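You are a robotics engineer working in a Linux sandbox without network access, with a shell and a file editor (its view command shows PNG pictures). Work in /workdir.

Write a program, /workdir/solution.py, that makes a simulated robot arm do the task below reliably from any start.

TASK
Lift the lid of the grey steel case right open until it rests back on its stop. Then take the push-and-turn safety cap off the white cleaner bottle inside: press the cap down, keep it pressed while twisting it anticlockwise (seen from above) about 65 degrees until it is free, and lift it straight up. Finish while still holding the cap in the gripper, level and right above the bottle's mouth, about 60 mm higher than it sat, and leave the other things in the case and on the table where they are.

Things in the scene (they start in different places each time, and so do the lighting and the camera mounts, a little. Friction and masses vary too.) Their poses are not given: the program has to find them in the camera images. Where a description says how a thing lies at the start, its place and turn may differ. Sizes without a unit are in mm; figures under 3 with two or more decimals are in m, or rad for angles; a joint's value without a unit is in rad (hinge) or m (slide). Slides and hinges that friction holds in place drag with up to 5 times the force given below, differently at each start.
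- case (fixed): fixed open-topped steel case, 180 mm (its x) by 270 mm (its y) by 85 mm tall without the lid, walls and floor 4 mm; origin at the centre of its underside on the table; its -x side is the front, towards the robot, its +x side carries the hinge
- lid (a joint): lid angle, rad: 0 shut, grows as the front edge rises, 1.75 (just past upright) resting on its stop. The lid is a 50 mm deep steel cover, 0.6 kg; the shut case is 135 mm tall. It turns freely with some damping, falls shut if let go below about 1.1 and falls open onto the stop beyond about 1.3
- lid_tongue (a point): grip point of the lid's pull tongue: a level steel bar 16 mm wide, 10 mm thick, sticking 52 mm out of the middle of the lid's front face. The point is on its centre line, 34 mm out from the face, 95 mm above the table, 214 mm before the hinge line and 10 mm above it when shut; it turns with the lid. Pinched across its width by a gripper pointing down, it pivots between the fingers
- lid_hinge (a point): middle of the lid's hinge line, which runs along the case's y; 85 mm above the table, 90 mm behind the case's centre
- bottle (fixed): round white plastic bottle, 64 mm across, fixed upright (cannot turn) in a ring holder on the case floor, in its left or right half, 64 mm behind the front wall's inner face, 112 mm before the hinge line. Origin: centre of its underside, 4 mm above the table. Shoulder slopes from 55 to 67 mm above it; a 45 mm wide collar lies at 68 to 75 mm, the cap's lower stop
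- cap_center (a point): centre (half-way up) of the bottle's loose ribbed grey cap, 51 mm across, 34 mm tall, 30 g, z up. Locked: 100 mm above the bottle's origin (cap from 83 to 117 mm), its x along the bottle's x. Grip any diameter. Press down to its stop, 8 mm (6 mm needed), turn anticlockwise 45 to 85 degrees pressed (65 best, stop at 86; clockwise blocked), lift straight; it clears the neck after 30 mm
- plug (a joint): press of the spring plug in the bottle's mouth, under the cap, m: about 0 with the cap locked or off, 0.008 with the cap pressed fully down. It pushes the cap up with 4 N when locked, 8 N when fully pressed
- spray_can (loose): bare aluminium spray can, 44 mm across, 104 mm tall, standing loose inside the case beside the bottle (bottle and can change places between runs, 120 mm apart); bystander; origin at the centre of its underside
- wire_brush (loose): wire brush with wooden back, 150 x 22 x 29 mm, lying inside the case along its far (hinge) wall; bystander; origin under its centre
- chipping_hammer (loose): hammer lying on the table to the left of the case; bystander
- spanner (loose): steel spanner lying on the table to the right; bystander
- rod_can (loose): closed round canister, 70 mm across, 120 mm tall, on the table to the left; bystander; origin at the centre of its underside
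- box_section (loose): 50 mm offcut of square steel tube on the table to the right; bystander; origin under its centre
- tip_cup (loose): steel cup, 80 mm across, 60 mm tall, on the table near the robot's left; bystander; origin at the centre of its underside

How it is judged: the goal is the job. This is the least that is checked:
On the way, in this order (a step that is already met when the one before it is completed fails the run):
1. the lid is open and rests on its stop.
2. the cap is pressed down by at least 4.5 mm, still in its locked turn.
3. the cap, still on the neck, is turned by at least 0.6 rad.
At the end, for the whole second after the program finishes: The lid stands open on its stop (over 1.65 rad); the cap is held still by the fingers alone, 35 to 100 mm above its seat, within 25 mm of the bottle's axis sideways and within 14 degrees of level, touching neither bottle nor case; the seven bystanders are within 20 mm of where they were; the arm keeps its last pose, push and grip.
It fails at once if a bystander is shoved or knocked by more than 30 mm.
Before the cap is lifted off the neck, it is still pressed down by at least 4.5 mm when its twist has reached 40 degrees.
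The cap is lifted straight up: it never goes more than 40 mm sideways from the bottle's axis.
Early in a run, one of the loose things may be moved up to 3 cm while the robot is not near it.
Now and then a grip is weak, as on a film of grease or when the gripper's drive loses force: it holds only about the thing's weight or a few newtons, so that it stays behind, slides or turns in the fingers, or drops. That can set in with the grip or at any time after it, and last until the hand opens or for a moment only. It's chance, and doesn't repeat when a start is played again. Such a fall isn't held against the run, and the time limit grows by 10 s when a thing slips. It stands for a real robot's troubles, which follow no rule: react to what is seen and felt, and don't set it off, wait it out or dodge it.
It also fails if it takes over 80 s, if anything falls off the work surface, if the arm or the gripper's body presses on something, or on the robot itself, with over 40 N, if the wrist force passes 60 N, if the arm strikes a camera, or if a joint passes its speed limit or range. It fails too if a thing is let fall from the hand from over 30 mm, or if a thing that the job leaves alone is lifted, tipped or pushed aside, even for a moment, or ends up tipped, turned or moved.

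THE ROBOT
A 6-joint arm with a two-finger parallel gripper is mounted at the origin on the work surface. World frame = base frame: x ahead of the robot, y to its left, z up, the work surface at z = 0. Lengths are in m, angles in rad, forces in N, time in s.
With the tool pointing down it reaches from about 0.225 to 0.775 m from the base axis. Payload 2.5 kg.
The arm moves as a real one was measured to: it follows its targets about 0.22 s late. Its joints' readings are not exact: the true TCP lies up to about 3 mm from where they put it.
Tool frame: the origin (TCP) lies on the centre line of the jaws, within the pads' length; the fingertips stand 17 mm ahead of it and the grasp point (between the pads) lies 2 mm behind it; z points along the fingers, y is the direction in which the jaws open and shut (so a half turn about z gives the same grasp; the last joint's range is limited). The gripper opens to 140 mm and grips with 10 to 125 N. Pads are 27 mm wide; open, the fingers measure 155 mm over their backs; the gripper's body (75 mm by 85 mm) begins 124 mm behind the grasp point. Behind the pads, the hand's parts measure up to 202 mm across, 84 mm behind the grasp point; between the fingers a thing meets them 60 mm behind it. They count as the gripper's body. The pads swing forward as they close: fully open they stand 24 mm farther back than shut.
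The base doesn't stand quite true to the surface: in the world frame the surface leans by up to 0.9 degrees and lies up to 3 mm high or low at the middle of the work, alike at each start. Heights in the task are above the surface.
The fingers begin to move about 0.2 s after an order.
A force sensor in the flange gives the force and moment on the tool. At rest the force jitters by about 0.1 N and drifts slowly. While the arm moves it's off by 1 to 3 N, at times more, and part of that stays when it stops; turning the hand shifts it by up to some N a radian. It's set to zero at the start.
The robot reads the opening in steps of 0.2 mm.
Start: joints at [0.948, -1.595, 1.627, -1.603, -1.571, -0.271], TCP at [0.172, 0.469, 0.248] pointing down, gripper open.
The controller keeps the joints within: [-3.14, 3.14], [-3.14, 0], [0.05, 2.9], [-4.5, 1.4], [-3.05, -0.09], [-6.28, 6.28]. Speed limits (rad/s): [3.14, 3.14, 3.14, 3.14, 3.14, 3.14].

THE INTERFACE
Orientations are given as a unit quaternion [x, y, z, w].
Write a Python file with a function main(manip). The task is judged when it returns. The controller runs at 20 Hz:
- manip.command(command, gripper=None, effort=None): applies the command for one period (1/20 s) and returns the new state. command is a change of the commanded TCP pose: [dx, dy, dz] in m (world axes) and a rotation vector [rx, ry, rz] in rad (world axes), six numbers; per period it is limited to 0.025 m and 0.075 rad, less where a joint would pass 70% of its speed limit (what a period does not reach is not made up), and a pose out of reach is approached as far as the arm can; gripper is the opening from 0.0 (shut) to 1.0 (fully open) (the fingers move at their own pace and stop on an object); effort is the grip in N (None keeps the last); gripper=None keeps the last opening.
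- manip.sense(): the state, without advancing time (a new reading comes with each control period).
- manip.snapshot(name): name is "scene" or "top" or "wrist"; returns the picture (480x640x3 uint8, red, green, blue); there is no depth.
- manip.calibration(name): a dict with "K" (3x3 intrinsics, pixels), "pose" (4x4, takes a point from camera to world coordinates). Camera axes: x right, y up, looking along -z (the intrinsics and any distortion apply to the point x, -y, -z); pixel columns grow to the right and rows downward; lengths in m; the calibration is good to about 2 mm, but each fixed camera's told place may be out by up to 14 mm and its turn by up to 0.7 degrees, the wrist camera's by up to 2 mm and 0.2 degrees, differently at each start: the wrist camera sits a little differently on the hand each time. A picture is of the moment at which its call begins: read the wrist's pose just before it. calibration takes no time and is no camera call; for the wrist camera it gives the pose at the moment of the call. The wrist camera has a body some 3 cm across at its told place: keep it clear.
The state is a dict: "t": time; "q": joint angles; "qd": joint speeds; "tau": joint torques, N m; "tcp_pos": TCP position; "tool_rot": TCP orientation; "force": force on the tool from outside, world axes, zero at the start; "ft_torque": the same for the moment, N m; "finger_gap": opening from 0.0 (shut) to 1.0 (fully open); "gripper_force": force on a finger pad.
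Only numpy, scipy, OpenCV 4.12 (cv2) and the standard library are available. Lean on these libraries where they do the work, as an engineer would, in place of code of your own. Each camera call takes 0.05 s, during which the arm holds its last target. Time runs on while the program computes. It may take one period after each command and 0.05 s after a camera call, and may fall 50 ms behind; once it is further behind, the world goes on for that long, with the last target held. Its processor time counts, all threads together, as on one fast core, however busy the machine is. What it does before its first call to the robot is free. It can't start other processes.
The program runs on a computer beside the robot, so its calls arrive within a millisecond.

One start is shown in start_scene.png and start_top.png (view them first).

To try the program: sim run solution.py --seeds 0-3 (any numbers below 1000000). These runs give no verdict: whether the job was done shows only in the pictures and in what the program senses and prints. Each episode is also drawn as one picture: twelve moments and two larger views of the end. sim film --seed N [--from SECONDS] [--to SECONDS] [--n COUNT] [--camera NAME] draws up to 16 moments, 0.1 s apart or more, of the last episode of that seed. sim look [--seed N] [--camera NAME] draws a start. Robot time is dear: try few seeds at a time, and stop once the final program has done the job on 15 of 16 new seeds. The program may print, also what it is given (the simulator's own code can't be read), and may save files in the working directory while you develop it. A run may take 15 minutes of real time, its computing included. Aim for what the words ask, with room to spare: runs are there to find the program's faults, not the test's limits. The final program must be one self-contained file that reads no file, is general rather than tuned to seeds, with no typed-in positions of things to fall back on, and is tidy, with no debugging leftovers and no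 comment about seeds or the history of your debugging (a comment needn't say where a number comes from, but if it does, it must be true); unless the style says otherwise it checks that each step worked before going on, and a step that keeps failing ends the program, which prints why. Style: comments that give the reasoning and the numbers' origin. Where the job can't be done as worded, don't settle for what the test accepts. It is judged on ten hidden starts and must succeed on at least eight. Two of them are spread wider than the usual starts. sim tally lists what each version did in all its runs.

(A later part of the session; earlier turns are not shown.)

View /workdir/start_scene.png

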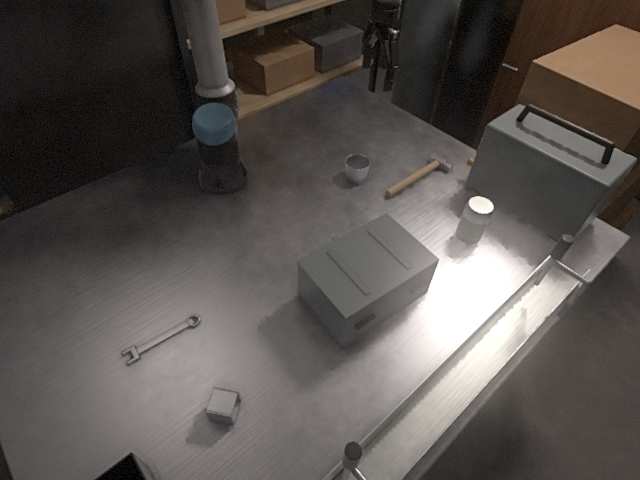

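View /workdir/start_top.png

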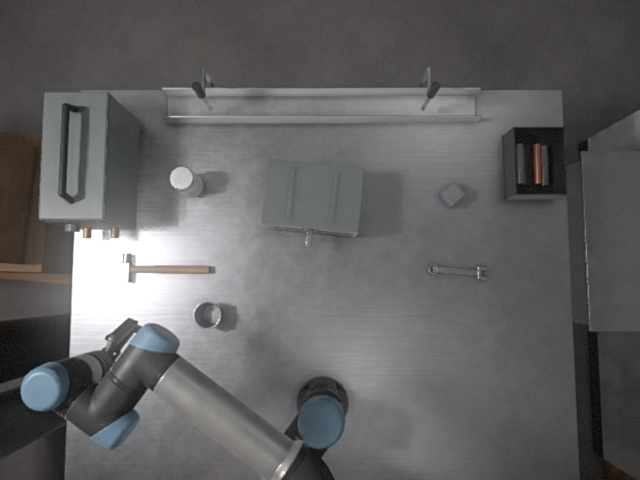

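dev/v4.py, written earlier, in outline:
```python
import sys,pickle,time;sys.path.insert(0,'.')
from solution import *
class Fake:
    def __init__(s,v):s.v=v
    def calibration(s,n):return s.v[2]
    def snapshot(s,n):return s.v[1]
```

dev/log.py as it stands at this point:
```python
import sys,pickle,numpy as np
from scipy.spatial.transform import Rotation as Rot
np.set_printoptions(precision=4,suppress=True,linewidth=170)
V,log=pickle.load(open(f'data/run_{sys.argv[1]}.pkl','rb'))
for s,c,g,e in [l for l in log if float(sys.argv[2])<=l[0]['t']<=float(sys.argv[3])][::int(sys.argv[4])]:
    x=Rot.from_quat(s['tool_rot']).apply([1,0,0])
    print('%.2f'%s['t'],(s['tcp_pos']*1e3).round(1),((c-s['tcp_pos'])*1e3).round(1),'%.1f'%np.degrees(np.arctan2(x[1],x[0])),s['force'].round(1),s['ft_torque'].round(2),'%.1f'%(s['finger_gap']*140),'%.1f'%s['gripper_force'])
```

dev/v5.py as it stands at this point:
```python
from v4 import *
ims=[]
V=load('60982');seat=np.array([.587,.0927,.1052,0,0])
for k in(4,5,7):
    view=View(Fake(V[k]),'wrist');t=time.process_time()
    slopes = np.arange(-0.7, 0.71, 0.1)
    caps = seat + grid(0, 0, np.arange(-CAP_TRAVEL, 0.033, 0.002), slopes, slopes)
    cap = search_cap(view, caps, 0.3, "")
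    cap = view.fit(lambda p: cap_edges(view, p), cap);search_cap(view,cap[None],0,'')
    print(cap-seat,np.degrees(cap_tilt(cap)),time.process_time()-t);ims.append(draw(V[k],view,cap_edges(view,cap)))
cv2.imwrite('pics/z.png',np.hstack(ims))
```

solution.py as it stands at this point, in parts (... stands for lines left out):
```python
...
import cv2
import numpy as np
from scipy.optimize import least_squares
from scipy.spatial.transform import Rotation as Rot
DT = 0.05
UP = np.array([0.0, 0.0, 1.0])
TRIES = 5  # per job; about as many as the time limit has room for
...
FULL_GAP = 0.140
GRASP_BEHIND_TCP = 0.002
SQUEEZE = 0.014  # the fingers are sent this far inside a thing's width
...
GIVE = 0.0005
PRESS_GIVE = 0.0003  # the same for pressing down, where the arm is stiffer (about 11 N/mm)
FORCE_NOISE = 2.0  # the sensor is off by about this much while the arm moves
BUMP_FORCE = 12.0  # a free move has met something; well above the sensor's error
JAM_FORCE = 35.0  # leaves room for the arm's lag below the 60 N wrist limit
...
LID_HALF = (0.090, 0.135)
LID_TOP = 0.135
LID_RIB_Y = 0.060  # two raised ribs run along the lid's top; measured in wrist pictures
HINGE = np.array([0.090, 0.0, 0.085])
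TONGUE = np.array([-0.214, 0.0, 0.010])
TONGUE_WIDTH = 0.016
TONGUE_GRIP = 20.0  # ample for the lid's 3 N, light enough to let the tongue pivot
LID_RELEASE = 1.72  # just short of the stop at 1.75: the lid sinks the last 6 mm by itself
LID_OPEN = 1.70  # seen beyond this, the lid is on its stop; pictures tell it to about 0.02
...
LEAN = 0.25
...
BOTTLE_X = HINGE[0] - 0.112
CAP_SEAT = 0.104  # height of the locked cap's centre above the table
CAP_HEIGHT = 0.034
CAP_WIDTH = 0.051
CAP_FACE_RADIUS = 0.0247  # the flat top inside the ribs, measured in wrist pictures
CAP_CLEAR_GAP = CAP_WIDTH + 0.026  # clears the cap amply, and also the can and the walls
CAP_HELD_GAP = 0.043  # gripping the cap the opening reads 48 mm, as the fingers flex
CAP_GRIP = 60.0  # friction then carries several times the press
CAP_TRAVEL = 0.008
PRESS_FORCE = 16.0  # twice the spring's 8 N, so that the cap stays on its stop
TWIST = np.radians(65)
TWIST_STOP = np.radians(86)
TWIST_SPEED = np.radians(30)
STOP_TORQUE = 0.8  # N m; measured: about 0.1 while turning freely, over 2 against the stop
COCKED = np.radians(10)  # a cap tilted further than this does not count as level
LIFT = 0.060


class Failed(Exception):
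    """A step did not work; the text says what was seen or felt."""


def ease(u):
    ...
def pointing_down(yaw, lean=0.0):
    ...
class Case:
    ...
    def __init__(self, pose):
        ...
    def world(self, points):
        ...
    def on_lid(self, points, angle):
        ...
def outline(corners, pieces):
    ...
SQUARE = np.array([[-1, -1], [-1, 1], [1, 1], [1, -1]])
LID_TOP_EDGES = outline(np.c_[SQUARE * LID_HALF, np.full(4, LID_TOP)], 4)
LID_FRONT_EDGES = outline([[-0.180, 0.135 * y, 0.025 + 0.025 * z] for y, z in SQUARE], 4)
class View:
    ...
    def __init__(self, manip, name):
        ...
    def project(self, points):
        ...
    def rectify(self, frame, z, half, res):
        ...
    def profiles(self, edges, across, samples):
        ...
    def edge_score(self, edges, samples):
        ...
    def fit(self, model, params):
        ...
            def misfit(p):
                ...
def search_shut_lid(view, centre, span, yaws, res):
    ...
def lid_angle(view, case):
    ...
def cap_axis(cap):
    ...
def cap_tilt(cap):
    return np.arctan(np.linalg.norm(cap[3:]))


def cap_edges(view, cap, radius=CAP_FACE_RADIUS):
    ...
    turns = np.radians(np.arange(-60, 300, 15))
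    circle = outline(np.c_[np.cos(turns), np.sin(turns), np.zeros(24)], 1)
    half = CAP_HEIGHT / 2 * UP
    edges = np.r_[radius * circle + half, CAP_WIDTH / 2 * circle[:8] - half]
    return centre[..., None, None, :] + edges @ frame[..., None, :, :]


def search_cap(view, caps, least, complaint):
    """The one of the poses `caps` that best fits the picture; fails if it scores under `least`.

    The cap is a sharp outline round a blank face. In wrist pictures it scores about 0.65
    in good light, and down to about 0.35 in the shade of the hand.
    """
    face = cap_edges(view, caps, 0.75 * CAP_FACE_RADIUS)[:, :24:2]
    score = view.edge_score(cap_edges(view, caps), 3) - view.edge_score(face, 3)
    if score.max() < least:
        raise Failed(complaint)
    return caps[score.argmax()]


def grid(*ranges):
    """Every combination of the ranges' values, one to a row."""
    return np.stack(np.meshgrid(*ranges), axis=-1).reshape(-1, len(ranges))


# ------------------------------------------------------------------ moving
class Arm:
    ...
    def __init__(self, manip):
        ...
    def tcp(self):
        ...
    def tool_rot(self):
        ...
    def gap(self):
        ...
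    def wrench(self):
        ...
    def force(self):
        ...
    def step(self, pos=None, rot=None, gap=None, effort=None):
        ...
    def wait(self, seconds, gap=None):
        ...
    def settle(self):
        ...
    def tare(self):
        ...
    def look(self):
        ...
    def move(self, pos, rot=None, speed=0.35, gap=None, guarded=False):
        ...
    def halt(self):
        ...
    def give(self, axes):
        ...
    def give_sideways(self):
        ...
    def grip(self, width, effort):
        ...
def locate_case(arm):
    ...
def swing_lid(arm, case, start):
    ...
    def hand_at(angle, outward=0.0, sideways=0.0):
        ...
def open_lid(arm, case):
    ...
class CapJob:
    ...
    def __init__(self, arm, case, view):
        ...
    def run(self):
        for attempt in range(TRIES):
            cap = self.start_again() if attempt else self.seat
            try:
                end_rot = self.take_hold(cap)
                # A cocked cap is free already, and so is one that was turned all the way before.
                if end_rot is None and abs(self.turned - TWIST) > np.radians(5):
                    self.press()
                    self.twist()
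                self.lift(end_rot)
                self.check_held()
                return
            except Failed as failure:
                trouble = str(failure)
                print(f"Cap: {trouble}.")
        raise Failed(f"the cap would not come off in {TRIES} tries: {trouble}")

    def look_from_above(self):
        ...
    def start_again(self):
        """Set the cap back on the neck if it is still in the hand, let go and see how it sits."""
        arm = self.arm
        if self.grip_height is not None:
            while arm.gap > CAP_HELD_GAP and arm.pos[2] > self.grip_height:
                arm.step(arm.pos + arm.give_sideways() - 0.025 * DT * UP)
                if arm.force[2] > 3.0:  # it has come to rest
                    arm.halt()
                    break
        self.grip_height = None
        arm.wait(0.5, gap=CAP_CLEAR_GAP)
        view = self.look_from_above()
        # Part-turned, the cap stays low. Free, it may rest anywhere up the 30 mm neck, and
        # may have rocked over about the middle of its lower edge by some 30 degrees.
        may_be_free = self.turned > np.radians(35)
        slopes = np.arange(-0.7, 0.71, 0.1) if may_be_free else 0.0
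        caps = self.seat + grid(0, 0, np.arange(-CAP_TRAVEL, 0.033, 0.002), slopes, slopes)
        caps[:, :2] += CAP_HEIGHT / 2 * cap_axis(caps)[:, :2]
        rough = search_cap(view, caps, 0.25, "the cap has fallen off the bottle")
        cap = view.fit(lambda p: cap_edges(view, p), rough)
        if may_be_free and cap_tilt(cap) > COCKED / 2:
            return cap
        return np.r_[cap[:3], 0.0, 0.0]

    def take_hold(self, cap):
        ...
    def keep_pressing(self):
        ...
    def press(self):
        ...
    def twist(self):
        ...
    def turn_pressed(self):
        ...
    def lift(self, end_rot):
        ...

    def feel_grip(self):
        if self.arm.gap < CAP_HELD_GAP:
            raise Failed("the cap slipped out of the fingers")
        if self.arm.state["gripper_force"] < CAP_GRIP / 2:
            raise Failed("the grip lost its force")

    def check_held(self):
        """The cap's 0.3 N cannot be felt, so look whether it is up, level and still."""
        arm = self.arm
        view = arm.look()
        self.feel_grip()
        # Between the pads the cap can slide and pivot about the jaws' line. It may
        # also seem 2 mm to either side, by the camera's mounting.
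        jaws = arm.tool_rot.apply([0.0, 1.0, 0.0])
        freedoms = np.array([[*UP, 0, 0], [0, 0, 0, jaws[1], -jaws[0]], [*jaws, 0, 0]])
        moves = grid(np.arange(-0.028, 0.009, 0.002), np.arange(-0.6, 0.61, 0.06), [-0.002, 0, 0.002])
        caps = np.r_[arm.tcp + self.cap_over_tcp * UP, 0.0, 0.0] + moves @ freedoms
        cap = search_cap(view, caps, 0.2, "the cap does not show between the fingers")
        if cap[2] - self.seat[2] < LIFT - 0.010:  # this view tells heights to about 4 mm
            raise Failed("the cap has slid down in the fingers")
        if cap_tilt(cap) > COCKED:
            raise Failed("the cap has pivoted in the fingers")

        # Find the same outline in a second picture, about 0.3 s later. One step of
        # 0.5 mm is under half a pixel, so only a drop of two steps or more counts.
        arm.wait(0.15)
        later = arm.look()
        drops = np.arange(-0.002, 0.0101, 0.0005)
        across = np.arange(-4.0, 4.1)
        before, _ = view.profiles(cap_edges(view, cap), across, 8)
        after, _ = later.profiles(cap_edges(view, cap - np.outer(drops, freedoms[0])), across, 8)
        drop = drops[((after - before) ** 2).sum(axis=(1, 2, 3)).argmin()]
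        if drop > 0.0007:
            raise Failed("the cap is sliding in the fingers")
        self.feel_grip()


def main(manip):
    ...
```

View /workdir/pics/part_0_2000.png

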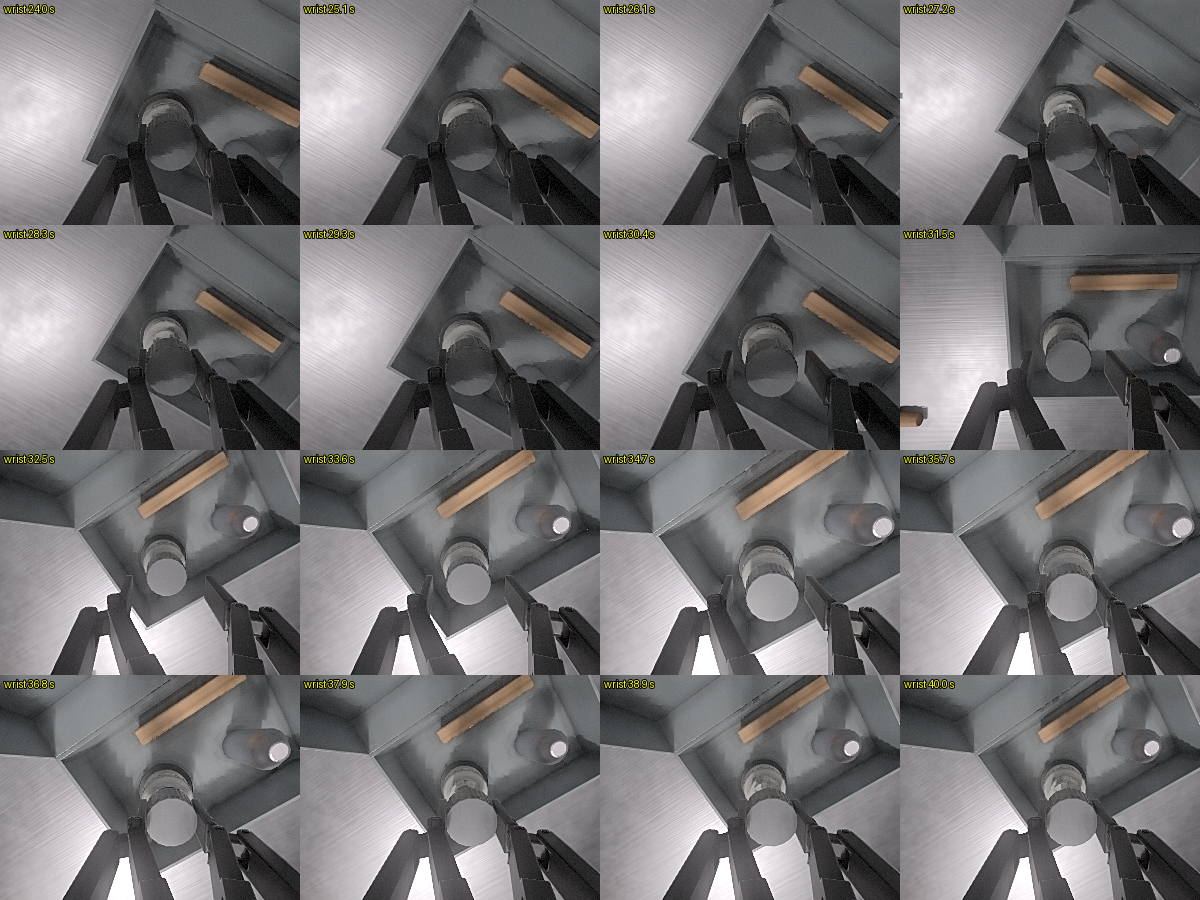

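```bash
cd /workdir; cat dev/sol_dbg.py dev/rec.py > dev/t.py; sim run dev/t.py --seeds 2000 | tee /tmp/o; cat > dev/v7.py <<'E'
from v4 import *
import glob
np.set_printoptions(precision=3,linewidth=250)
ims=[]
for fn in sorted(glob.glob('data/run_*.pkl')):
    V=pickle.load(open(fn,'rb'))[0];last=-9
    for k,v in enumerate(V):
        st=v[3]
        if v[0]!='wrist' or not .31<st['finger_gap']<.37 or st['gripper_force']<30 or st['tcp_pos'][2]<.15 or st['t']-last<1: continue
        last=st['t']
        view=View(Fake(v),'wrist');jaws=Rot.from_quat(st['tool_rot']).apply([0,1,0])
        fr=np.array([[*UP,0,0],[0,0,0,jaws[1],-jaws[0]],[*jaws,0,0]])
        mv=grid(np.arange(-0.028,0.009,0.002),np.arange(-0.6,0.61,0.06),[-0.002,0,0.002])
        caps=np.r_[st['tcp_pos']+.002*UP,0,0]+mv@fr
        e=view.edge_score(cap_edges(view,caps),3);f=view.edge_score(cap_edges(view,caps,.75*CAP_FACE_RADIUS)[:,:24:2],3)
        ok=(mv[:,0]>-.009)&(abs(mv[:,1])<.13);sc=e-f
        print(fn[9:14],k,mv[sc.argmax()],'ok %.2f bad %.2f'%(sc[ok].max(),sc[~ok].max()),'| edges only',mv[e.argmax()],'ok %.2f bad %.2f'%(e[ok].max(),e[~ok].max()))
        if not ok[sc.argmax()]: ims.append(draw(v,view,cap_edges(view,caps[sc.argmax()])))
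cv2.imwrite('pics/z.png',np.hstack(ims))
E
python3 dev/v7.py
```

View /workdir/pics/z.png

```text
seed 2000: ran (36.25 s)
  peaks (forces smoothed over 0.04 s; joint_speed as a share of its limit): {'wrist_N': 17.83, 'joint_speed': 0.33}
  printed:
    case [ 0.5517 -0.023   0.0014  0.0126] 0.6811019 [-0.0013  0.001   0.0014  0.0126]
    swing [0.007  0.0007] [ 1.4857 -3.012   3.5004]
    lid 1.7400000000000007 0.18700808 0.53461546
    cap [0.5269 0.0367 0.1054 0.     0.    ] 0.71655136
    cap [0.5299 0.0367 0.1054 0.     0.    ] 0.7631033
    fit [0.5302 0.0366 0.1054 0.     0.    ]
    Cap: the fingers slid down the cap instead of pressing it.
    cap [0.5302 0.0366 0.1034 0.     0.    ] 0.7172805
    again [ 0.0004  0.0007 -0.0014 -0.003   0.0146]
    press 0.007758394289968953 [-4.9148 -1.0766 14.6608]
    cap [ 0.5282  0.0387  0.1652 -0.1004 -0.0657] 0.46434623
    drop 0.0 0.059808387268887916
    The lid is open and the cap is held above the bottle.
    data/run_72147.pkl
seed 2000 drawn, picture: /workdir/pics/film_28_2000.png
1 run
02119 5 [ 0.004 -0.    -0.002] ok 0.46 bad 0.45 | edges only [ 0.002 -0.12  -0.002] ok 0.81 bad 0.70
21038 8 [-0.002 -0.     0.002] ok 0.61 bad 0.48 | edges only [-0.002 -0.     0.002] ok 0.76 bad 0.69
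26933 8 [-0.002 -0.     0.   ] ok 0.47 bad 0.39 | edges only [-0.002 -0.     0.   ] ok 0.71 bad 0.64
35142 26 [-0.   -0.06  0.  ] ok 0.53 bad 0.45 | edges only [-0.002 -0.     0.   ] ok 0.84 bad 0.70
50515 7 [-0.004 -0.     0.   ] ok 0.42 bad 0.36 | edges only [-0.004 -0.06   0.   ] ok 0.68 bad 0.67
60982 6 [-0.002  0.54  -0.002] ok 0.25 bad 0.37 | edges only [-0.002  0.54  -0.002] ok 0.56 bad 0.57
67301 28 [-0.004 -0.    -0.002] ok 0.44 bad 0.40 | edges only [-0.004 -0.    -0.002] ok 0.76 bad 0.68
71040 6 [-0.004  0.06   0.   ] ok 0.52 bad 0.46 | edges only [-0.004 -0.     0.   ] ok 0.82 bad 0.77
72147 10 [-0.    -0.    -0.002] ok 0.46 bad 0.39 | edges only [-0.    -0.    -0.002] ok 0.68 bad 0.64
74360 5 [-0. -0.  0.] ok 0.50 bad 0.42 | edges only [-0. -0.  0.] ok 0.86 bad 0.73
77581 8 [-0.    -0.    -0.002] ok 0.58 bad 0.40 | edges only [-0.    -0.    -0.002] ok 0.79 bad 0.63
90702 8 [-0.002 -0.     0.   ] ok 0.62 bad 0.50 | edges only [-0.002 -0.     0.   ] ok 0.89 bad 0.73
91558 8 [-0.002 -0.    -0.002] ok 0.47 bad 0.40 | edges only [-0.    -0.    -0.002] ok 0.75 bad 0.69
93197 8 [-0.    -0.06  -0.002] ok 0.44 bad 0.39 | edges only [-0.002 -0.     0.   ] ok 0.78 bad 0.69
```

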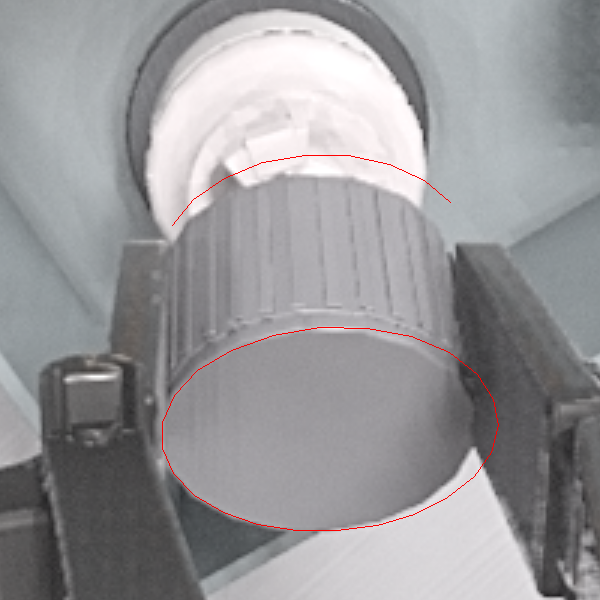

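```bash
cd /workdir; python3 - <<'E'
s=open('solution.py').read()
def rep(a,b):
    global s
    assert s.count(a)==1,a
    s=s.replace(a,b)
rep("return np.arctan(np.linalg.norm(cap[3:]))","return np.arctan(np.linalg.norm(cap[..., 3:], axis=-1))")
rep("def search_cap(view, caps, least, complaint):","def search_cap(view, caps, least, complaint, handicap=0.0):")
rep("- view.edge_score(face, 3)\n","- view.edge_score(face, 3) - handicap\n")
rep('''        cap = search_cap(view, caps, 0.2, "the cap does not show between the fingers")
        if cap[2] - self.seat[2] < LIFT - 0.010:  # this view tells heights to about 4 mm
''','''        lowest = self.seat[2] + LIFT - 0.010  # this view tells heights to about 4 mm
        # The fingers' edges and reflections in the cap lend wrong poses nearly the right
        # one's score, so a slip must win clearly; a cap that was really tilted won by 0.12.
        slipped = (caps[:, 2] < lowest) | (cap_tilt(caps) > COCKED)
        cap = search_cap(view, caps, 0.2, "the cap does not show between the fingers", 0.05 * slipped)
        if cap[2] < lowest:
''')
open('solution.py','w').write(s)
E
sim run solution.py --seeds 3000-3007 | grep -v drawn
```

```text
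seed 3000: ran (29.5 s)
  peaks (forces smoothed over 0.04 s; joint_speed as a share of its limit): {'wrist_N': 16.72, 'joint_speed': 0.34}
  printed:
    The lid is open and the cap is held above the bottle.
seed 3001: ran (29.25 s)
  peaks (forces smoothed over 0.04 s; joint_speed as a share of its limit): {'wrist_N': 17.02, 'joint_speed': 0.33}
  printed:
    The lid is open and the cap is held above the bottle.
seed 3002: ran (40.12 s, 0.12 s of it while the program computed)
  peaks (forces smoothed over 0.04 s; joint_speed as a share of its limit): {'wrist_N': 16.86, 'joint_speed': 0.33}
  printed:
    Cap: the cap has slid down in the fingers.
    The lid is open and the cap is held above the bottle.
seed 3003: ran (29.15 s)
  peaks (forces smoothed over 0.04 s; joint_speed as a share of its limit): {'wrist_N': 16.99, 'joint_speed': 0.33}
  printed:
    The lid is open and the cap is held above the bottle.
seed 3004: ran (28.95 s)
  peaks (forces smoothed over 0.04 s; joint_speed as a share of its limit): {'wrist_N': 16.22, 'joint_speed': 0.33}
  printed:
    The lid is open and the cap is held above the bottle.
seed 3005: ran (28.9 s)
  peaks (forces smoothed over 0.04 s; joint_speed as a share of its limit): {'wrist_N': 16.77, 'joint_speed': 0.33}
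  printed:
    The lid is open and the cap is held above the bottle.
seed 3006: ran (40.37 s, 0.17 s of it while the program computed)
  peaks (forces smoothed over 0.04 s; joint_speed as a share of its limit): {'wrist_N': 16.48, 'joint_speed': 0.34}
  printed:
    Cap: the cap has slid down in the fingers.
    The lid is open and the cap is held above the bottle.
seed 3007: ran (28.9 s, 0.05 s of it while the program computed)
  peaks (forces smoothed over 0.04 s; joint_speed as a share of its limit): {'wrist_N': 16.06, 'joint_speed': 0.33}
  printed:
    The lid is open and the cap is held above the bottle.
8 run
```

```bash
cd /workdir; sim film --seed 3002 --from 23.5 --to 29 --n 12 --camera wrist; sim film --seed 3006 --from 23.5 --to 29 --n 12 --camera wrist; python3 - <<'E'
import cv2,glob,numpy as np
a=[cv2.imread(sorted(glob.glob(f'pics/part_*_{s}.png'))[-1]) for s in(3002,3006)]
cv2.imwrite('pics/z.png',cv2.resize(np.vstack(a),None,fx=1.4,fy=1.4))
E
```

View /workdir/pics/z.png

```text
picture: /workdir/pics/part_1_3002.png
picture: /workdir/pics/part_2_3006.png
```

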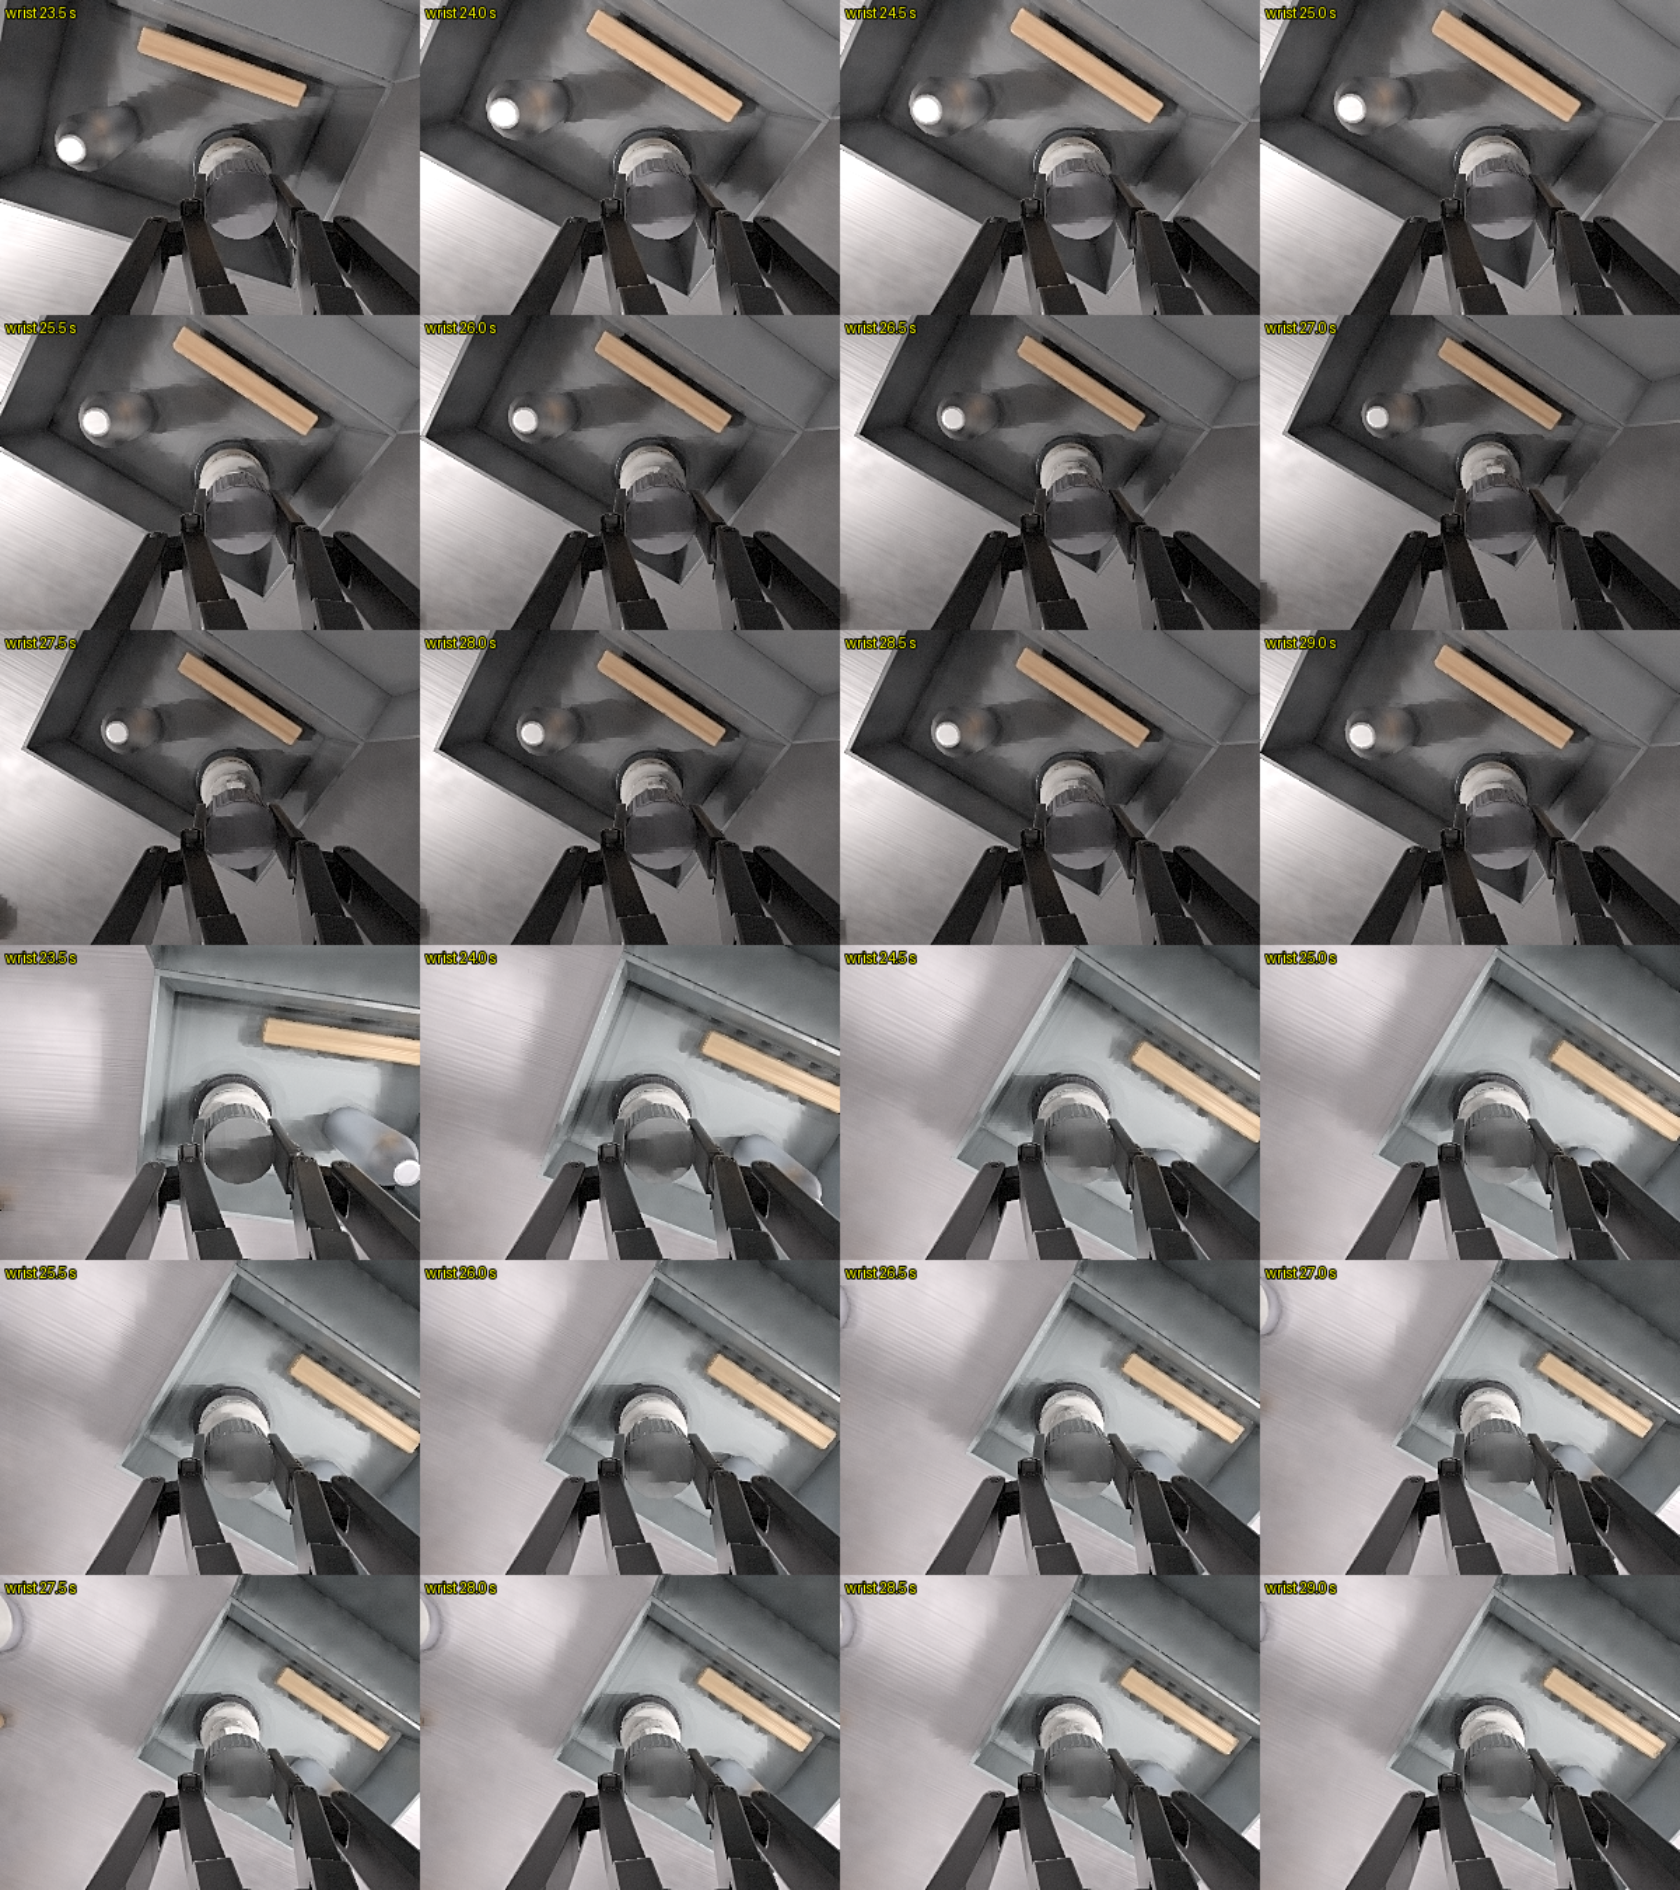

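```bash
cd /workdir; python3 - <<'E'
s=open('solution.py').read()
def rep(a,b):
    global s
    assert s.count(a)==1,a
    s=s.replace(a,b)
rep("return np.arctan(np.linalg.norm(cap[..., 3:], axis=-1))","return np.arctan(np.linalg.norm(cap[3:]))")
rep("def search_cap(view, caps, least, complaint, handicap=0.0):","def search_cap(view, caps, least, complaint):")
rep("- view.edge_score(face, 3) - handicap\n","- view.edge_score(face, 3)\n")
rep('''def grid(*ranges):''','''def skirt_mask(view, cap):
    """The pixels of the cap's ribbed skirt, with a margin that takes in its two edges."""
    corners = view.project(cap_edges(view, cap))[:, 0]
    band = np.r_[corners[1:8], corners[31:24:-1]]
    mask = cv2.fillPoly(np.zeros(view.image.shape[:2], np.uint8), [np.int32(band.round())], 1)
    return cv2.dilate(mask, np.ones((13, 1)))


def picture_shift(before, after, mask):
    """How many pixels the masked part of one picture has moved in the other."""
    # Sliding and pivoting in the fingers both move the cap's edges from row to row. Slopes
    # from row to row show those edges and hide slow changes of light.
    a, b = (cv2.Sobel(cv2.GaussianBlur(view.image.mean(axis=2), (0, 0), 1.0), cv2.CV_32F, 0, 1)
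            for view in (before, after))
    x, y, w, h = cv2.boundingRect(mask)
    rows, cols = 30, 4  # 30 rows down, the cap would be out of the fingers
    match = cv2.matchTemplate(b[y - rows:y + h + rows, x - cols:x + w + cols], a[y:y + h, x:x + w],
                              cv2.TM_CCORR_NORMED, mask=np.float32(mask[y:y + h, x:x + w]))
    print("match",cv2.minMaxLoc(match),match.max(1)[::3].round(2)) #DBG
    return abs(cv2.minMaxLoc(match)[3][1] - rows)


def grid(*ranges):''')
a=s.index('    def check_held');b=s.index('def main(')
s=s[:a]+'''    def check_held(self, before, mask):
        """The cap's 0.3 N cannot be felt, so look whether it has kept its place in the hand.

        The camera rides on the hand: a cap that is held well stays on the same pixels.
        One pixel is about 1 mm of sliding or 1.5 degrees of pivoting.
        """
        lifted = self.arm.look()
        if picture_shift(before, lifted, mask) > 4:
            raise Failed("the cap has shifted in the fingers")
        self.arm.wait(0.2)
        if picture_shift(lifted, self.arm.look(), mask) > 0:
            raise Failed("the cap is creeping in the fingers")
        self.feel_grip()


'''+s[b:]
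rep('''                self.lift(end_rot)
                self.check_held()
''','''                before = View(self.arm.manip, "wrist")
                held = np.r_[self.arm.tcp + self.cap_over_tcp * UP, cap[3:]]
                self.lift(end_rot)
                self.check_held(before, skirt_mask(before, held))
''')
rep('''COCKED = np.radians(10)  # a cap tilted further than this does not count as level
''','''COCKED = np.radians(5)  # a cap seen tilted by more is not level; the fit is good to about 2 degrees
''')
rep("COCKED / 2","COCKED")
rep("about 0.65\n    in good light, and down to about 0.35 in the shade of the hand.","about 0.65\n    in good light, and down to about 0.4 in deep shade.")
open('dev/sol_dbg.py','w').write(s)
E
sed '/#DBG/d' dev/sol_dbg.py > solution.py
cat dev/sol_dbg.py dev/rec.py > dev/t.py; sim run dev/t.py --seeds 3002 | grep -v drawn
# emulate a 9 mm slide (first lift only) on the other troublesome start
cat dev/sol_dbg.py dev/rec.py - > dev/t.py <<'E'
_l=CapJob.lift;_n=[0]
def _lift(s,e):
    _n[0]+=1
    if _n[0]==1:
        a=s.arm;a.move(a.pos+.0095*UP);a.wait(.4,gap=.056);a.move(a.pos+.009*UP);a.grip(CAP_WIDTH,CAP_GRIP);print('emulated slide')
    _l(s,e)
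CapJob.lift=_lift
E
sim run dev/t.py --seeds 3006 | grep -v drawn
cat > dev/v8.py <<'E'
from v4 import *
import sol_dbg as S
np.set_printoptions(precision=2,linewidth=250)
for f in('02119','74360'):
    V=load(f);a,b=[S.View(Fake(V[k]),'wrist') for k in(4,5)]
    print(S.picture_shift(a,b,S.skirt_mask(a,np.r_[V[4][3]['tcp_pos']+.002*UP,0,0])))
E
python3 dev/v8.py
```

```text
seed 3002: ran (29.05 s)
  peaks (forces smoothed over 0.04 s; joint_speed as a share of its limit): {'wrist_N': 16.84, 'joint_speed': 0.33}
  printed:
    match (-0.3363277018070221, 0.8503884673118591, (6, 53), (4, 30)) [ 0.14  0.21 -0.1  -0.09 -0.01  0.   -0.01 -0.01  0.05  0.19  0.85  0.24  0.17  0.04 -0.04 -0.09 -0.16 -0.23 -0.22  0.03  0.13]
    match (-0.36916691064834595, 0.9961909651756287, (8, 52), (4, 30)) [ 0.12  0.25 -0.09 -0.09 -0.02  0.05 -0.14 -0.07  0.02  0.2   1.    0.23  0.11  0.09  0.   -0.12 -0.18 -0.19 -0.22  0.08  0.09]
    The lid is open and the cap is held above the bottle.
    data/run_34148.pkl
1 run
seed 3006: ran (31.05 s)
  peaks (forces smoothed over 0.04 s; joint_speed as a share of its limit): {'wrist_N': 16.66, 'joint_speed': 0.34}
  printed:
    emulated slide
    match (-0.29366040229797363, 0.7023189067840576, (0, 8), (1, 28)) [ 0.13  0.1  -0.12 -0.04  0.15  0.12 -0.04  0.    0.11  0.57  0.48  0.2   0.05  0.05  0.07  0.12 -0.12  0.01  0.19  0.3   0.3 ]
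    match (-0.42409518361091614, 0.9979074001312256, (7, 49), (4, 30)) [ 0.23  0.18  0.08 -0.11 -0.04  0.24 -0.06 -0.09  0.03  0.17  1.    0.22  0.08  0.08  0.06  0.15 -0.08 -0.15  0.19  0.28  0.31]
    The lid is open and the cap is held above the bottle.
    data/run_94334.pkl
1 run
match (-0.18527992069721222, 0.5384224057197571, (8, 50), (4, 30)) [ 0.08  0.01 -0.09  0.03  0.03 -0.04  0.05  0.04  0.06  0.21  0.54  0.28  0.11  0.14  0.15  0.21  0.18  0.06  0.04  0.    0.11]
0
match (-0.19709643721580505, 0.5685049295425415, (0, 9), (3, 30)) [ 0.07  0.08 -0.05  0.03  0.08  0.18  0.1   0.03  0.05  0.21  0.57  0.18  0.03  0.05  0.05  0.1   0.04 -0.05  0.03  0.16  0.15]
0
```

```bash
cd /workdir; cat > dev/v9.py <<'E'
from v4 import *
V=load('94334');print([(i,round(v[3]['t'],1),v[3]['tcp_pos'].round(4)) for i,v in enumerate(V)][7:])
a=View(Fake(V[8]),'wrist');cap=np.r_[V[8][3]['tcp_pos']+.002*UP,0,0];m=skirt_mask(a,cap)
x=Rot.from_quat(V[8][3]['tool_rot']).apply([1,0,0])
f=lambda c:a.project(cap_edges(a,c))[[4,28],0,1]
print(f(cap-[0,0,.009,0,0])-f(cap),f(cap+[0,0,0,*(x[:2]*.176)])-f(cap),f(cap+[*(x*.001),0,0])-f(cap))
ims=[]
for k in(8,10):
    im=cv2.resize(V[k][1][200:380,270:450,::-1],None,fx=5,fy=5);c,_=cv2.findContours(cv2.resize(m[200:380,270:450],None,fx=5,fy=5),0,1);cv2.drawContours(im,c,-1,(0,0,255));ims.append(im)
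cv2.imwrite('pics/z.png',np.hstack(ims))
E
python3 dev/v9.py;  python3 dev/log.py 94334 24 28.5 4
```

View /workdir/pics/z.png

```text
[(7, 16.8, array([0.5955, 0.1047, 0.1667])), (8, 24.4, array([0.5975, 0.1066, 0.095 ])), (9, 24.4, array([0.5975, 0.1066, 0.095 ])), (10, 29.3, array([0.5963, 0.1067, 0.1638])), (11, 29.4, array([0.5963, 0.1067, 0.1638])), (12, 29.6, array([0.5963, 0.1067, 0.1639])), (13, 29.7, array([0.5963, 0.1067, 0.1639]))]
[-6.0421 -4.402 ] [-4.8722  7.9953] [-2.2496 -1.9486]
24.00 [597.6 106.6  95. ] [-1.1  0.  -1.6] 20.4 [ 0.7  2.4 16. ] [-0.05  0.24  0.04] 48.0 60.3
24.20 [597.5 106.6  95. ] [-1.1  0.1 -1.6] 25.8 [ 0.1  1.7 17. ] [-0.14  0.32  0.02] 48.0 60.3
24.40 [597.5 106.6  95. ] [-1.1  0.1 -1.6] 27.8 [ 0.   1.6 17.1] [-0.19  0.24  0.03] 48.0 60.3
24.70 [597.3 106.6  95.2] [-1.   0.1  2.2] 28.2 [2.6 1.4 9.6] [-0.12 -0.47  0.08] 48.0 59.7
24.90 [596.9 106.7  98.2] [-0.6  0.   4.4] 28.3 [1.4 1.2 6.3] [-0.01 -0.25  0.05] 48.0 59.5
25.10 [596.8 106.7 102. ] [-0.4  0.   0.9] 28.3 [1.9 1.4 4.3] [ 0.03 -0.2   0.04] 48.0 59.3
25.30 [596.4 106.7 102.7] [-0.   0.   0.2] 28.3 [1.5 1.4 0.7] [-0.01 -0.09  0.08] 56.0 0.1
25.50 [596.3 106.7 103. ] [ 0.  -0.   2.3] 28.3 [1.1 1.6 0.4] [ 0.02 -0.02  0.06] 56.0 0.0
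25.70 [596.3 106.7 105.6] [ 0.  -0.   5.2] 28.3 [0.8 1.9 0.2] [ 0.01 -0.02  0.06] 56.0 0.0
25.90 [596.4 106.7 109.9] [-0.  0.  2.] 28.3 [0.7 2.1 0.4] [ 0.02 -0.01  0.06] 56.0 0.0
26.10 [596.4 106.7 111.5] [-0.   0.   0.4] 28.3 [ 1.   1.2 -0.2] [ 0.02 -0.01  0.05] 56.0 0.0
26.30 [596.3 106.7 111.8] [-0.   0.   0.1] 28.3 [ 0.4  1.  -0.1] [ 0.01 -0.    0.04] 56.0 0.0
26.50 [596.3 106.7 111.9] [0. 0. 0.] 28.3 [ 0.4  1.2 -0.2] [ 0.02 -0.    0.04] 56.0 0.0
26.70 [596.3 106.7 111.9] [0. 0. 0.] 28.3 [ 0.8  1.2 -0.3] [ 0.02 -0.01  0.05] 56.0 0.0
26.90 [596.5 106.7 112.1] [-0.1 -0.  -0.2] 28.3 [-0.5  1.5  3.3] [0.02 0.16 0.04] 49.0 27.5
27.10 [596.5 106.7 112.2] [-0.1 -0.  -0.3] 28.3 [-0.5  1.3  3. ] [0.02 0.25 0.03] 47.4 60.1
27.30 [596.5 106.7 112.2] [-0.1 -0.  -0.3] 28.3 [-0.6  1.3  3.1] [0.03 0.25 0.03] 47.4 60.2
27.50 [596.5 106.7 112.2] [-0.1 -0.   1.7] 28.3 [-0.3  1.3  3.1] [0.02 0.24 0.04] 47.4 60.1
27.70 [596.3 106.7 114.7] [ 0.  -0.   7.2] 28.3 [ 0.9  1.  -0.6] [ 0.02 -0.06  0.04] 47.4 60.0
27.90 [596.3 106.7 121.5] [0.  0.  8.4] 28.3 [ 0.5  1.1 -0.5] [ 0.03 -0.01  0.04] 47.4 60.0
28.10 [596.4 106.7 129.3] [-0.   0.   8.6] 28.3 [ 0.5  1.5 -0.4] [ 0.02 -0.    0.04] 47.4 60.0
28.30 [596.4 106.7 137.2] [-0.   0.   8.7] 28.3 [0.8 2.1 0.5] [ 0.02 -0.02  0.07] 47.4 60.0
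28.50 [596.4 106.7 145.2] [-0.   0.   8.7] 28.3 [ 0.7  2.1 -0.3] [ 0.03 -0.01  0.07] 47.4 60.0
```

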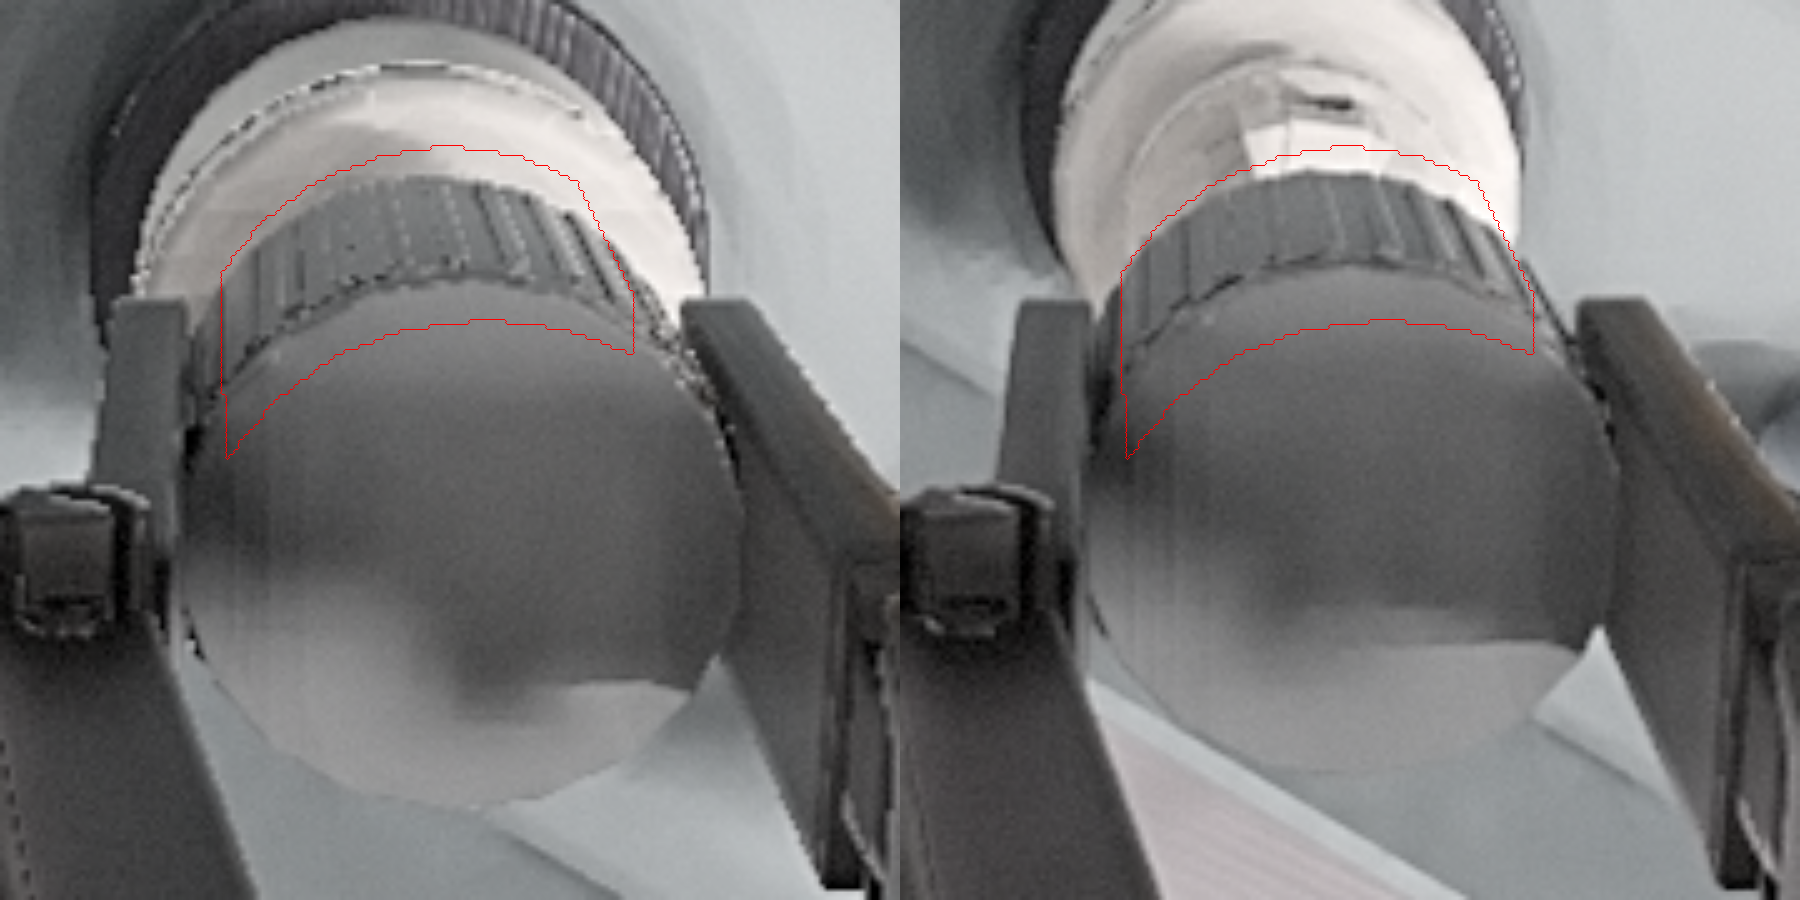

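```bash
cd /workdir; python3 - <<'E'
s=open('dev/sol_dbg.py').read()
def rep(a,b):
    global s
    assert s.count(a)==1,a
    s=s.replace(a,b)
rep("One pixel is about 1 mm of sliding or 1.5 degrees of pivoting.","By the camera's geometry, a pixel is about 1.7 mm of sliding or 1.5 degrees of pivoting.")
rep("mask) > 4:","mask) > 1:")
rep("rows, cols = 30, 4  # 30 rows down, the cap would be out of the fingers","rows, cols = 20, 4  # 20 rows is about the cap's height: it would be out of the fingers")
open('dev/sol_dbg.py','w').write(s)
E
sed '/#DBG/d' dev/sol_dbg.py > solution.py
mk(){ (cat dev/sol_dbg.py dev/rec.py; echo "FAULTS=$1"; cat dev/inj.py) > dev/t.py; }
sed -i 's/^        if may_be_free and cap_tilt/        print("again",cap-self.seat) #DBG\n&/' dev/sol_dbg.py
mk "[('lift',1,2.3,54,.3)]"; sim run dev/t.py --seeds 19
```

```text
seed 19: ran (53.08 s, 0.08 s of it while the program computed)
  peaks (forces smoothed over 0.04 s; joint_speed as a share of its limit): {'wrist_N': 17.66, 'joint_speed': 0.33}
  printed:
      > swing_lid 2.9
      > press 19.8
    Cap: the fingers slid down the cap instead of pressing it.
      > start_again 21.6
    again [ 0.0006  0.0012 -0.0015  0.0002  0.0035]
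      > press 26.7
    Cap: the fingers slid down the cap instead of pressing it.
      > start_again 28.7
    again [ 0.0007  0.0012 -0.0014  0.0004  0.0042]
      > press 33.8
      > twist 35.7
      > lift 38.2
      ! fault ('lift', 1, 2.3, 54, 0.3) 40.6
    Cap: the grip lost its force.
      > start_again 40.8
    again [-0.0021  0.0022  0.0004 -0.1102  0.0649]
      > lift 48.2
    match (-0.19463597238063812, 0.9525612592697144, (4, 37), (4, 20)) [-0.   -0.   -0.03 -0.08  0.01  0.12  0.42  0.8   0.23  0.09  0.   -0.03 -0.14 -0.11]
    match (-0.17832264304161072, 0.9982362389564514, (8, 38), (4, 20)) [ 0.06  0.01 -0.03 -0.1   0.    0.1   0.46  0.82  0.19  0.06 -0.   -0.02 -0.12 -0.08]
    The lid is open and the cap is held above the bottle.
    data/run_67301.pkl
seed 19 drawn, picture: /workdir/pics/film_39_19.png
1 run
```

```bash
cd /workdir; python3 dev/log.py 67301 19.0 21.7 5; echo; python3 dev/log.py 67301 26 28.8 5; echo; python3 dev/log.py 72147 19 22 5
```

```text
19.00 [558.2 154.5 101.5] [0. 0. 0.] -44.7 [ 0.4 -2.3 -0.2] [ 0.01 -0.02  0.01] 57.0 0.0
19.25 [558.1 154.3 101.6] [ 0.1  0.2 -0.1] -44.7 [-2.4 -4.   2.7] [-0.63  0.88 -0.  ] 48.7 43.7
19.50 [558.  154.3 101.5] [0.  0.2 0. ] -44.7 [-0.3 -3.2 -0.4] [-0.42  0.28 -0.01] 50.5 3.4
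19.75 [558.  154.4 101.4] [0.1 0.1 0.1] -44.7 [-0.8 -3.1 -0.3] [-0.35  0.29  0.  ] 50.7 1.5
20.00 [558.  154.4 101. ] [ 0.1  0.1 -1.5] -44.7 [-0.8 -3.4  0.1] [-0.35  0.34  0.  ] 50.7 1.5
20.25 [558.  154.4  99.1] [ 0.1  0.1 -2. ] -44.7 [-0.2 -2.7 -0.1] [-0.33  0.33 -0.01] 50.7 1.5
20.50 [558.  154.4  96.7] [ 0.1  0.1 -2. ] -44.7 [-0.1 -2.7 -0.3] [-0.32  0.33  0.  ] 50.7 1.5
20.75 [558.  154.4  94.5] [ 0.1  0.1 -1.2] -44.7 [ 0.  -3.1 -0.2] [-0.31  0.32 -0.01] 50.7 1.5
21.00 [558.  154.4  93. ] [ 0.1  0.1 -1. ] -44.7 [-0.5 -2.8 -0.2] [-0.32  0.32 -0.  ] 50.7 1.5
21.25 [558.  154.4  91.8] [ 0.1  0.1 -0.9] -44.7 [-0.3 -2.5 -0.1] [-0.32  0.32 -0.  ] 50.7 1.5
21.50 [558.  154.4  90.7] [ 0.1  0.1 -0.9] -44.7 [-0.1 -3.3  0.1] [-0.31  0.32 -0.  ] 50.7 1.5

26.00 [558.8 155.6 100. ] [0. 0. 0.] -44.7 [ 0.7 -1.9  0.1] [ 0.01  0.   -0.  ] 55.0 0.0
26.25 [558.2 154.8  99.8] [0.3 0.6 0.2] -44.8 [-5.6 -8.   2.3] [-2.07  2.05 -0.02] 48.0 59.3
26.50 [558.  154.7  99.8] [0.1 0.2 0.2] -44.8 [-2.1 -5.5  0.1] [-1.17  0.98 -0.02] 50.4 4.8
26.75 [557.8 154.7  99.8] [0.1 0.1 0.2] -44.7 [-0.5 -3.6 -0.1] [-0.53  0.49 -0.01] 50.5 4.7
27.00 [557.8 154.6  99.2] [ 0.1  0.2 -1.7] -44.7 [-0.6 -3.3  0.3] [-0.48  0.49 -0.02] 50.5 4.7
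27.25 [557.8 154.6  97.1] [ 0.1  0.2 -2. ] -44.7 [-0.7 -3.5  0.2] [-0.47  0.47 -0.01] 50.5 4.7
27.50 [557.8 154.6  94.8] [ 0.1  0.2 -1.4] -44.7 [-0.5 -3.1  0.1] [-0.44  0.46 -0.02] 50.5 4.7
27.75 [557.8 154.6  93.2] [ 0.1  0.2 -1. ] -44.7 [-0.7 -2.9  0.3] [-0.46  0.45 -0.02] 50.5 4.7
28.00 [557.8 154.6  92. ] [ 0.1  0.2 -0.9] -44.7 [-0.7 -3.1  0.6] [-0.45  0.46 -0.01] 50.5 4.7
28.25 [557.8 154.6  90.8] [ 0.1  0.2 -0.9] -44.7 [-1.2 -3.4  0.4] [-0.44  0.46 -0.  ] 50.5 4.7
28.50 [557.8 154.6  89.7] [ 0.1  0.2 -0.9] -44.7 [-0.8 -3.4  0.5] [-0.43  0.44 -0.01] 50.5 4.7
28.75 [557.8 154.6  88.5] [0.  0.  0.2] -44.7 [-0.5 -3.9 -0. ] [-0.44  0.43 -0.02] 50.5 4.7

19.00 [530.2  36.6 103.4] [-0.  0.  0.] -31.8 [0.6 0.2 0.3] [ 0.02 -0.   -0.02] 69.1 0.0
19.25 [530.2  36.6 103.4] [-0.  0.  0.] -31.8 [0.5 0.1 0.5] [ 0.02 -0.01 -0.03] 59.1 0.0
19.50 [530.2  36.4 103.5] [-0.   0.1 -0.1] -31.8 [-0.6 -0.   2.2] [-0.24  0.39 -0.04] 49.6 13.4
19.75 [530.3  36.5 103.6] [-0.1  0.  -0.2] -31.8 [0.6 0.9 0.4] [-0.    0.01 -0.02] 49.3 18.2
20.00 [530.2  36.5 103.4] [ 0.  0. -0.] -31.8 [0.3 0.6 0.5] [-0.02  0.03 -0.02] 50.1 1.2
20.25 [530.2  36.5 103.2] [-0.   0.  -1.3] -31.8 [0.4 0.3 0.5] [-0.05  0.04 -0.01] 50.1 1.2
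20.50 [530.2  36.5 101.5] [-0.  0. -2.] -31.8 [-0.  -0.   0.7] [-0.04  0.04 -0.01] 50.1 1.2
20.75 [530.2  36.5  99.1] [ 0.   0.  -2.1] -31.8 [0.3 0.4 0.4] [-0.04  0.02 -0.02] 50.1 1.2
21.00 [530.2  36.5  96.8] [ 0.   0.  -1.4] -31.8 [0.2 0.6 0.5] [-0.02  0.03 -0.02] 50.1 1.2
21.25 [530.2  36.5  95.2] [ 0.   0.  -1.1] -31.8 [0.4 0.8 0.6] [-0.02  0.03 -0.03] 50.1 1.2
21.50 [530.2  36.5  94. ] [ 0.  0. -1.] -31.8 [0.3 0.5 0.1] [-0.04  0.03 -0.02] 50.1 1.2
21.75 [530.2  36.5  92.8] [ 0.  0. -1.] -31.8 [0.4 0.4 0.3] [-0.04  0.02 -0.03] 50.1 1.2
22.00 [530.2  36.6  92. ] [ 0.  -0.   0.4] -31.8 [0.3 0.2 0.1] [-0.01  0.01 -0.01] 50.1 1.2
```

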